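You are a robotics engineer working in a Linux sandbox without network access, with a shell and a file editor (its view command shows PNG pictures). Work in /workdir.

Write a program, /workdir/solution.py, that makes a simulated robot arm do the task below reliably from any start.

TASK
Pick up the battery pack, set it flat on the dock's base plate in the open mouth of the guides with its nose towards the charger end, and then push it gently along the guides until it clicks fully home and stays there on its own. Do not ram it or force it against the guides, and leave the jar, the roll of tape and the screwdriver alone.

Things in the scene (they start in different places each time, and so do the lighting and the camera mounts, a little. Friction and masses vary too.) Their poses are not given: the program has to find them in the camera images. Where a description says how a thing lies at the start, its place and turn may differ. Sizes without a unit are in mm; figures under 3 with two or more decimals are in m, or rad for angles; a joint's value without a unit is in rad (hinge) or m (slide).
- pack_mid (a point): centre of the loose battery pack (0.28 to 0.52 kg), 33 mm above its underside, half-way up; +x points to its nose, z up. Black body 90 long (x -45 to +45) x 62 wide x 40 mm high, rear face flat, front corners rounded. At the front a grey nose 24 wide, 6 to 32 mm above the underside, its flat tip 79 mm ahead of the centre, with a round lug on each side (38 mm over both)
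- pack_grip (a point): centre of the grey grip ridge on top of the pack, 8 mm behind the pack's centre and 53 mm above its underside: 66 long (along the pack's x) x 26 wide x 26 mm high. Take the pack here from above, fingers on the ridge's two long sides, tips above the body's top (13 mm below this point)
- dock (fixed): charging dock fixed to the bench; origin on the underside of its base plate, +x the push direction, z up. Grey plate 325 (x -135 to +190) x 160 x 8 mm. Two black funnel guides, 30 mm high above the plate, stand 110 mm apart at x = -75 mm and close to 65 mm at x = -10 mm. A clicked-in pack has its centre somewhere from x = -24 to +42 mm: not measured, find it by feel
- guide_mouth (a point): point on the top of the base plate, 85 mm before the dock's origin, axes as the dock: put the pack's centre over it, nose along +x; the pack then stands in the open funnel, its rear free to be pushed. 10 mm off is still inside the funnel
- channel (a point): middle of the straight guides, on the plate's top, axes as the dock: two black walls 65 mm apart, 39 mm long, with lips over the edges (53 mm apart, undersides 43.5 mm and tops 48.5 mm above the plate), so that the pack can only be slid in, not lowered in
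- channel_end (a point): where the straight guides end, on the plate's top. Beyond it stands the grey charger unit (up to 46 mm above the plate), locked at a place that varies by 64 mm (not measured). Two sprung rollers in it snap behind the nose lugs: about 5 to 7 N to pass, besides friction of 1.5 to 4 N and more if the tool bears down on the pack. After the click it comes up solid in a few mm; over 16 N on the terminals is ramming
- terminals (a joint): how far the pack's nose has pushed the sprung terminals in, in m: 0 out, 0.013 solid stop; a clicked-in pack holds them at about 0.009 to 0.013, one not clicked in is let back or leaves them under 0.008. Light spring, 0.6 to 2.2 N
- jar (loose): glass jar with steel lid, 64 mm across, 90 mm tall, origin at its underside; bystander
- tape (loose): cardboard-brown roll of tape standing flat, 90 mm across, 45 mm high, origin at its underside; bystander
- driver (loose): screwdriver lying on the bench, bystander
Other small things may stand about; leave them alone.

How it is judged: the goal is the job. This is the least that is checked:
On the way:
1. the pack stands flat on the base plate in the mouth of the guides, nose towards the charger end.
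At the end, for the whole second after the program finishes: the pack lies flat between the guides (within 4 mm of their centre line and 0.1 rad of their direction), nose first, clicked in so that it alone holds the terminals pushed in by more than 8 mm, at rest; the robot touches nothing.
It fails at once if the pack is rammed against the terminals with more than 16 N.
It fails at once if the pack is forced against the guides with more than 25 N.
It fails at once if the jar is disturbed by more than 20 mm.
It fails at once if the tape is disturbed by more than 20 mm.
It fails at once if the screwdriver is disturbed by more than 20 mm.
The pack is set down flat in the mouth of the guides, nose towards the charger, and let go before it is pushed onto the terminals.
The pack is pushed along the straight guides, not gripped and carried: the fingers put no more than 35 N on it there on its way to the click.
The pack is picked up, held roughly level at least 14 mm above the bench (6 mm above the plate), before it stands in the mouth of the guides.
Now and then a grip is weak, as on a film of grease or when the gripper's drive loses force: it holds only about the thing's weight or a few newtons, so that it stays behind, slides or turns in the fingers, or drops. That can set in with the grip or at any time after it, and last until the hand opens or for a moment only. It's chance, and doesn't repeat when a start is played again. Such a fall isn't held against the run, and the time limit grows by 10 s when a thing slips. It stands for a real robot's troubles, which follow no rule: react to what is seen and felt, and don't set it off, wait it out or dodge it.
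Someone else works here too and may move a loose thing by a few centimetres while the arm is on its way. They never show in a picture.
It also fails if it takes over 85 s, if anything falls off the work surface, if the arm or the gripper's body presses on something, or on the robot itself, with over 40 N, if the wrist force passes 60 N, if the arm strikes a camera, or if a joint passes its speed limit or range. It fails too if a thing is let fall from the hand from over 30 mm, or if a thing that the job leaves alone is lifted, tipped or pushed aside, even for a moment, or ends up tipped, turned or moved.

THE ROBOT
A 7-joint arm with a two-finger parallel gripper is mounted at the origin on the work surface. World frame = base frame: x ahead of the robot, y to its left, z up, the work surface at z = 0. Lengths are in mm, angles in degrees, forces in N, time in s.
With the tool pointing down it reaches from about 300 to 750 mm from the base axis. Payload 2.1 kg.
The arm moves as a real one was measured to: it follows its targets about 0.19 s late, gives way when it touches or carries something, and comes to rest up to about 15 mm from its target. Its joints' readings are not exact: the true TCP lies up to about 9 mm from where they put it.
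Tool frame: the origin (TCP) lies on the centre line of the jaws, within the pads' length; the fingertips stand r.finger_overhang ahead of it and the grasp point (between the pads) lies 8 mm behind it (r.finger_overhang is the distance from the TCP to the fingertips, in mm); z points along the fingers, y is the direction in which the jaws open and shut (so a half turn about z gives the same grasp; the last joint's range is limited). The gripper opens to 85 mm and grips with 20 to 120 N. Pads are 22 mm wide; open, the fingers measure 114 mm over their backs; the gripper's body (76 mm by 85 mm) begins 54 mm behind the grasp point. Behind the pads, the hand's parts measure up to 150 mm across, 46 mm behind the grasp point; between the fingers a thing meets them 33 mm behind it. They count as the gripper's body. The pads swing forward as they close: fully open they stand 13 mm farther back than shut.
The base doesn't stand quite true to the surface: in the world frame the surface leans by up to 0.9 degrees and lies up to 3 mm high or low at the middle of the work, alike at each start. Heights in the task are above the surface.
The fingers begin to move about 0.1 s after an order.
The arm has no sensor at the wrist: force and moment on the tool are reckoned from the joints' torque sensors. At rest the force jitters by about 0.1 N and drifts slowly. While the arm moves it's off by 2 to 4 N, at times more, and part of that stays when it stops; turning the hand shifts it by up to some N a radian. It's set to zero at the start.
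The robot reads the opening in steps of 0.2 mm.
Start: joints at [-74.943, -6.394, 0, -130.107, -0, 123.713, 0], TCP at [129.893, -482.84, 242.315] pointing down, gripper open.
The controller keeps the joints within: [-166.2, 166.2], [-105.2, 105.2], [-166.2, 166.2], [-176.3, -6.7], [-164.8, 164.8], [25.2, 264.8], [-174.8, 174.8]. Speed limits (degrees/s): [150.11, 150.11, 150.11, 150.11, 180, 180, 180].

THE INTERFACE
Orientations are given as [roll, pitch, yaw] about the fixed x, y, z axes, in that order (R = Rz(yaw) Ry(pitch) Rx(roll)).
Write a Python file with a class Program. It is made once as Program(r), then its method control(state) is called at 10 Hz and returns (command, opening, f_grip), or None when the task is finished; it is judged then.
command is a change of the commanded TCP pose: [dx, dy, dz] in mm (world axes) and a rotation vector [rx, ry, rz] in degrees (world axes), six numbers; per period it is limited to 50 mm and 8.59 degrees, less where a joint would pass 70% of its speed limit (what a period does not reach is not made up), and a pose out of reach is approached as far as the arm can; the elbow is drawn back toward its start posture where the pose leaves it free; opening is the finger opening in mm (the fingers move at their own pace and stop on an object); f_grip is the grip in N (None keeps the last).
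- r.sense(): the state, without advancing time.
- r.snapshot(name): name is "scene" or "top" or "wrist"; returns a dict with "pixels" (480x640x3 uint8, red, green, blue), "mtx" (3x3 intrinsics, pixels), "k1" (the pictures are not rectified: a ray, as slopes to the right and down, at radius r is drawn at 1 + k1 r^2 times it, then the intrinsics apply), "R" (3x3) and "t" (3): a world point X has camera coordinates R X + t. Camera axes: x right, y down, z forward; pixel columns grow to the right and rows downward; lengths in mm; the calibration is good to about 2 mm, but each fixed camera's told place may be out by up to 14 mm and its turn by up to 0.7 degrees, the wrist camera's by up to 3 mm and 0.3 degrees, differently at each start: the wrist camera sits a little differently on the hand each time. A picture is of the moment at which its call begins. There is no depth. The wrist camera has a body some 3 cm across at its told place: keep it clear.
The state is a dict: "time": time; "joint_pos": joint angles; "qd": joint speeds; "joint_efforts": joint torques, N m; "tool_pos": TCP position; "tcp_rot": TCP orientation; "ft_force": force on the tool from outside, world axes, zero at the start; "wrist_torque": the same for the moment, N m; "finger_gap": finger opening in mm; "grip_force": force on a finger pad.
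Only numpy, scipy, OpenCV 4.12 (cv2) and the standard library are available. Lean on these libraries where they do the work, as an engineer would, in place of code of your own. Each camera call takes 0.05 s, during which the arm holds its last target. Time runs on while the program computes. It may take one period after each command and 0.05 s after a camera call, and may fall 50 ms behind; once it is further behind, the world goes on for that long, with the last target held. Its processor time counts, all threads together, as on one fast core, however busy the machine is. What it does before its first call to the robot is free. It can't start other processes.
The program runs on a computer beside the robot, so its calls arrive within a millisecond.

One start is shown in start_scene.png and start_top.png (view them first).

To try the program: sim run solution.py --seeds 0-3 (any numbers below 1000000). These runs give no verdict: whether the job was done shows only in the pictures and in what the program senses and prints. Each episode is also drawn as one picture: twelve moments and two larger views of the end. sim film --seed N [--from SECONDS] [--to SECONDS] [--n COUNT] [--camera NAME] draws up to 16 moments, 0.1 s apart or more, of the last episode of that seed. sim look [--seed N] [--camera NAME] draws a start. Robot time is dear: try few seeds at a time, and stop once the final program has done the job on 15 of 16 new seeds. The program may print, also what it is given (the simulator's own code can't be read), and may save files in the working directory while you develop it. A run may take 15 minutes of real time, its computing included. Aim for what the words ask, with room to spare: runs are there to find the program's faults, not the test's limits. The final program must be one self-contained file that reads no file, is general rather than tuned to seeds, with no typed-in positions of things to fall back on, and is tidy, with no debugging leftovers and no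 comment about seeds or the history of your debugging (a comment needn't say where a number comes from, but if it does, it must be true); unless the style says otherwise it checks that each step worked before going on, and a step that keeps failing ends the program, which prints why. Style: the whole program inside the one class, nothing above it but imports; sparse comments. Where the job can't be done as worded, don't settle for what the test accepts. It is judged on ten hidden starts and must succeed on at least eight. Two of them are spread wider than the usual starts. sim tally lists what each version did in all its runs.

View /workdir/start_scene.png

View /workdir/start_top.png

```bash
cd /workdir; ls -la; sim --help; sim run --help; sim look --help; sim film --help; nproc; python3 -c "import cv2,scipy,numpy;print(cv2.__version__,scipy.__version__,numpy.__version__)"
```

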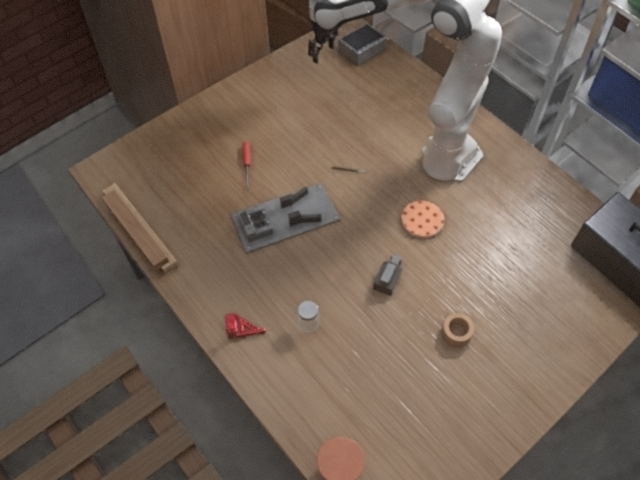

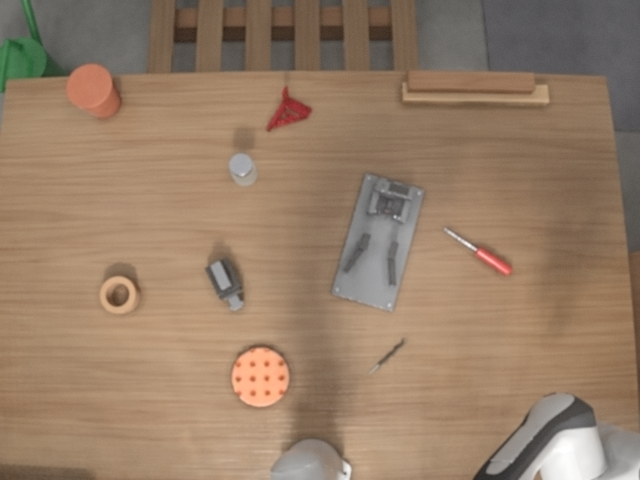

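```text
total 752
drwxr-xr-x  3 agent agent   4096 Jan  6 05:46 .
drwxr-xr-x 23 root  root    4096 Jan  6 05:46 ..
drwxr-xr-x  2 agent agent   4096 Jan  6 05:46 pics
-rw-r--r--  1 agent agent 402497 Jan  1  1970 start_scene.png
-rw-r--r--  1 agent agent 350788 Jan  1  1970 start_top.png
usage: sim [-h] {run,look,film,tally} ...

positional arguments:
  {run,look,film,tally}

options:
  -h, --help            show this help message and exit
usage: sim run [-h] [--seeds SEEDS] [--film] program

positional arguments:
  program

options:
  -h, --help     show this help message and exit
  --seeds SEEDS
  --film
usage: sim look [-h] [--seed SEED] [--camera CAMERA]

options:
  -h, --help       show this help message and exit
  --seed SEED
  --camera CAMERA
usage: sim film [-h] [--seed SEED] [--from START] [--to STOP] [--n N]
                [--camera CAMERA]

options:
  -h, --help       show this help message and exit
  --seed SEED
  --from START
  --to STOP
  --n N
  --camera CAMERA
4
4.12.0 1.16.1 2.3.5
```

```bash
cd /workdir; for s in 0 1 2 3 4 5 6 7 8 9 10 11; do sim look --seed $s --camera top; done; sim look --seed 0 --camera wrist; ls pics
```

```text
picture: /workdir/pics/look_1.png
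picture: /workdir/pics/look_2.png
picture: /workdir/pics/look_3.png
picture: /workdir/pics/look_4.png
picture: /workdir/pics/look_5.png
picture: /workdir/pics/look_6.png
picture: /workdir/pics/look_7.png
picture: /workdir/pics/look_8.png
picture: /workdir/pics/look_9.png
picture: /workdir/pics/look_10.png
picture: /workdir/pics/look_11.png
picture: /workdir/pics/look_12.png
picture: /workdir/pics/look_13.png
look_1.png
look_10.png
look_11.png
look_12.png
look_13.png
look_2.png
look_3.png
look_4.png
look_5.png
look_6.png
look_7.png
look_8.png
look_9.png
```

```bash
cd /workdir; python3 -c "
import cv2,numpy as np
I=[cv2.imread(f'pics/look_{i}.png') for i in range(1,13)]
print(I[0].shape)
cv2.imwrite('m1.png',np.vstack([np.hstack(I[0:3]),np.hstack(I[3:6])]))
cv2.imwrite('m2.png',np.vstack([np.hstack(I[6:9]),np.hstack(I[9:12])]))"
```

View /workdir/m1.png

View /workdir/m2.png

View /workdir/pics/look_13.png

```text
(480, 640, 3)
```

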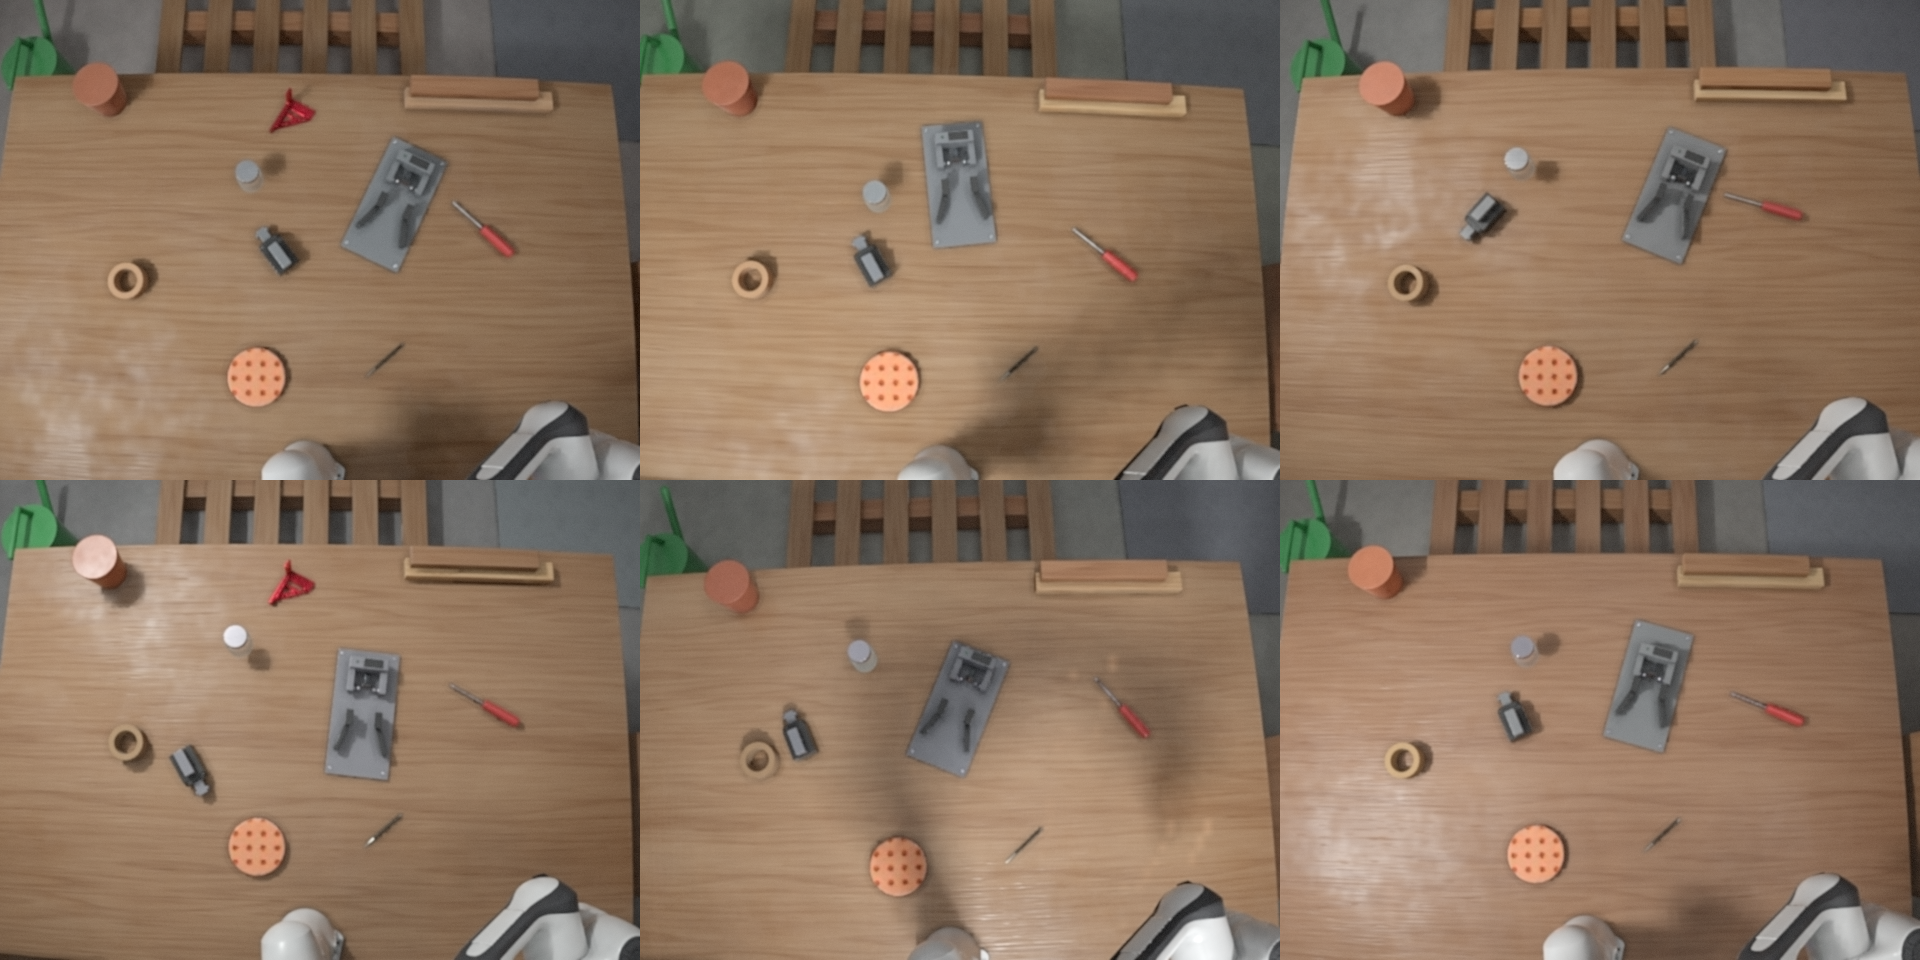

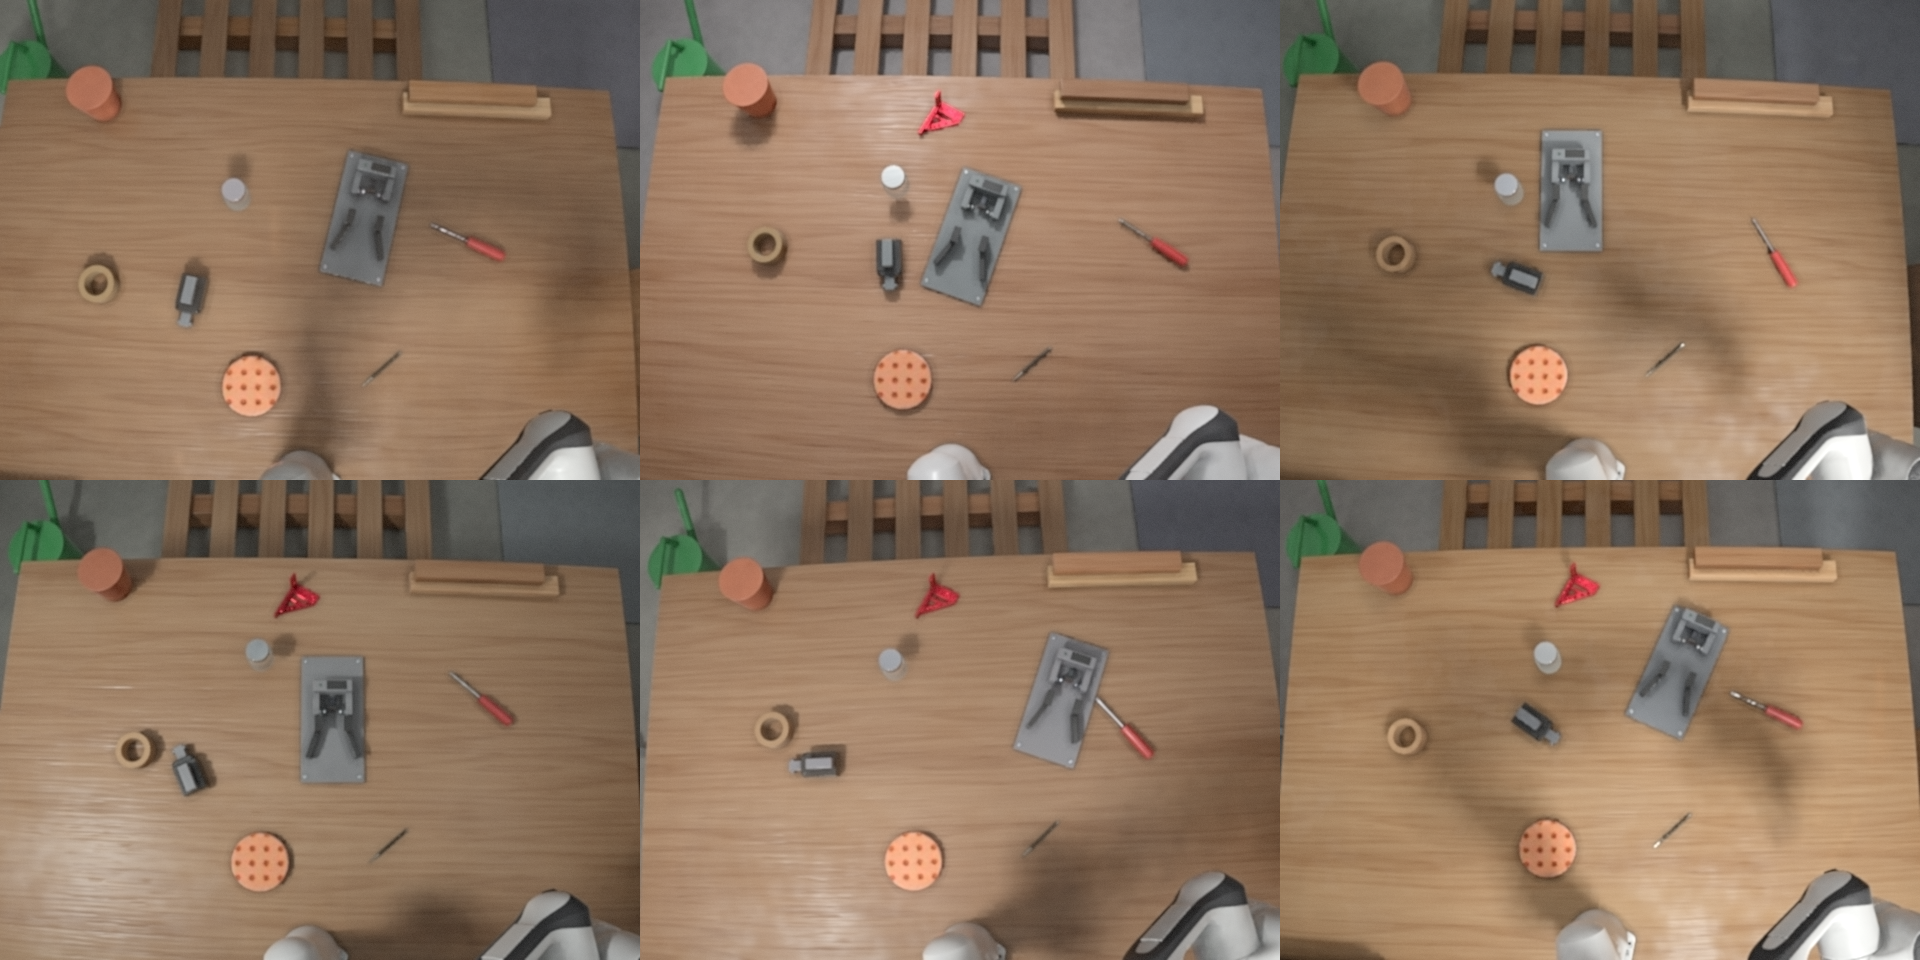

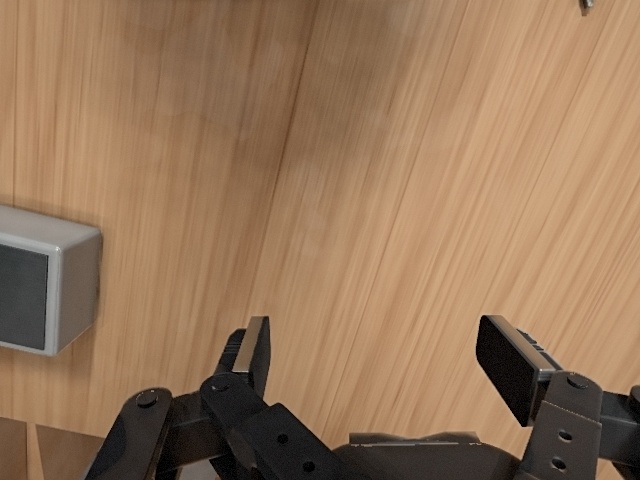

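```bash
cd /workdir; mkdir -p d; cat > p0.py <<'E'
import numpy as np, pickle, time
from scipy.spatial.transform import Rotation as Rot
class Program:
    def __init__(s,r):
        s.r=r
        np.set_printoptions(precision=3,suppress=True)
        st=r.sense(); print(st, r.finger_overhang, [a for a in dir(r) if a[0]!='_'])
        D={n:r.snapshot(n) for n in ('top','scene','wrist')}
        D['st']=st
        for n in ('top','scene','wrist'):
            c=D[n]; print(n,c['mtx'],c['k1'],c['R'],-np.array(c['R']).T@c['t'],list(c))
        R=Rot.from_euler('xyz',st['tcp_rot'],degrees=True).as_matrix()
        c=D['wrist']; print(R, R.T@(-np.array(c['R']).T@c['t']-st['tool_pos']), R.T@np.array(c['R']).T)
        pickle.dump(D,open('d/start_%d.pkl'%(time.time()*1000),'wb'))
    def control(s,st): return None
E
sim run p0.py --seeds 0-1; ls d
```

```text
seed 0: ran (1.45 s)
  peaks (forces smoothed over 0.04 s; joint_speed as a share of its limit): {'wrist_N': 0.05, 'joint_speed': 0.0}
  printed:
    {'time': 0.0, 'joint_pos': array([ -74.943,   -6.285,    0.   , -130.133,    0.   ,  123.722,
              0.   ]), 'qd': array([-0.206, -0.092, -0.155, -0.032,  0.101,  0.29 ,  0.052]), 'joint_efforts': array([ -0.173, -27.04 ,  -0.248,  23.111,   0.659,   2.455,   0.08 ]), 'tool_pos': array([ 129.813, -482.536,  241.18 ]), 'tcp_rot': array([180.   ,   0.125, -74.943]), 'ft_force': array([0., 0., 0.]), 'wrist_torque': array([-0.002, -0.001, -0.003]), 'grip_force': 0.0, 'finger_gap': 85.491} 11.0 ['PlanningError', 'finger_overhang', 'sense', 'snapshot']
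    top [[504.206   0.    315.404]
     [  0.    504.206 236.895]
     [  0.      0.      1.   ]] -0.10555518590541657 [[ 0.005 -1.     0.002]
     [-0.986 -0.005 -0.166]
     [ 0.166 -0.001 -0.986]] [ 361.445  -15.709 1274.036] ['pixels', 'mtx', 'k1', 'R', 't']
    scene [[623.525   0.    314.23 ]
     [  0.    623.525 243.827]
     [  0.      0.      1.   ]] -0.176831064413708 [[-0.776  0.631  0.006]
     [ 0.537  0.665 -0.52 ]
     [-0.332 -0.4   -0.854]] [1175.444  749.266 1685.191] ['pixels', 'mtx', 'k1', 'R', 't']
    wrist [[358.385   0.    318.679]
     [  0.    358.385 243.83 ]
     [  0.      0.      1.   ]] -0.01250330706602069 [[ 0.966  0.26   0.   ]
     [ 0.248 -0.919  0.307]
     [ 0.08  -0.297 -0.952]] [  88.425 -411.926  372.671] ['pixels', 'mtx', 'k1', 'R', 't']
    [[ 0.26  -0.966 -0.001]
     [-0.966 -0.26   0.002]
     [-0.002  0.    -1.   ]] [ -79.224   21.624 -131.319] [[-0.001  0.951  0.309]
     [-1.    -0.    -0.001]
     [-0.    -0.309  0.951]]
seed 1: ran (1.45 s)
  peaks (forces smoothed over 0.04 s; joint_speed as a share of its limit): {'wrist_N': 0.05, 'joint_speed': 0.0}
  printed:
    {'time': 0.0, 'joint_pos': array([ -74.943,   -6.285,    0.   , -130.133,    0.   ,  123.723,
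             -0.   ]), 'qd': array([-0.177, -0.017,  0.23 ,  0.143,  0.126,  0.137,  0.11 ]), 'joint_efforts': array([ -0.166, -26.987,  -0.222,  23.174,   0.706,   2.475,   0.079]), 'tool_pos': array([ 129.812, -482.537,  241.176]), 'tcp_rot': array([-180.   ,    0.125,  -74.943]), 'ft_force': array([0., 0., 0.]), 'wrist_torque': array([ 0.003, -0.008,  0.002]), 'grip_force': 0.0, 'finger_gap': 85.491} 11.0 ['PlanningError', 'finger_overhang', 'sense', 'snapshot']
    top [[504.206   0.    315.404]
     [  0.    504.206 236.895]
     [  0.      0.      1.   ]] -0.10555518590541657 [[ 0.014 -1.     0.022]
     [-0.985 -0.018 -0.171]
     [ 0.172 -0.019 -0.985]] [ 351.046    7.938 1249.466] ['pixels', 'mtx', 'k1', 'R', 't']
    scene [[623.525   0.    314.23 ]
     [  0.    623.525 243.827]
     [  0.      0.      1.   ]] -0.176831064413708 [[-0.791  0.611 -0.016]
     [ 0.531  0.674 -0.513]
     [-0.302 -0.414 -0.858]] [1163.096  772.337 1677.853] ['pixels', 'mtx', 'k1', 'R', 't']
    wrist [[358.385   0.    318.679]
     [  0.    358.385 243.83 ]
     [  0.      0.      1.   ]] -0.01250330706602069 [[ 0.966  0.26   0.   ]
     [ 0.248 -0.919  0.307]
     [ 0.08  -0.297 -0.952]] [  88.424 -411.926  372.671] ['pixels', 'mtx', 'k1', 'R', 't']
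    [[ 0.26  -0.966 -0.001]
     [-0.966 -0.26   0.002]
     [-0.002 -0.    -1.   ]] [ -79.225   21.623 -131.323] [[-0.001  0.951  0.309]
     [-1.    -0.    -0.001]
     [-0.    -0.309  0.951]]
2 run
start_1799214450584.pkl
start_1799214450756.pkl
```

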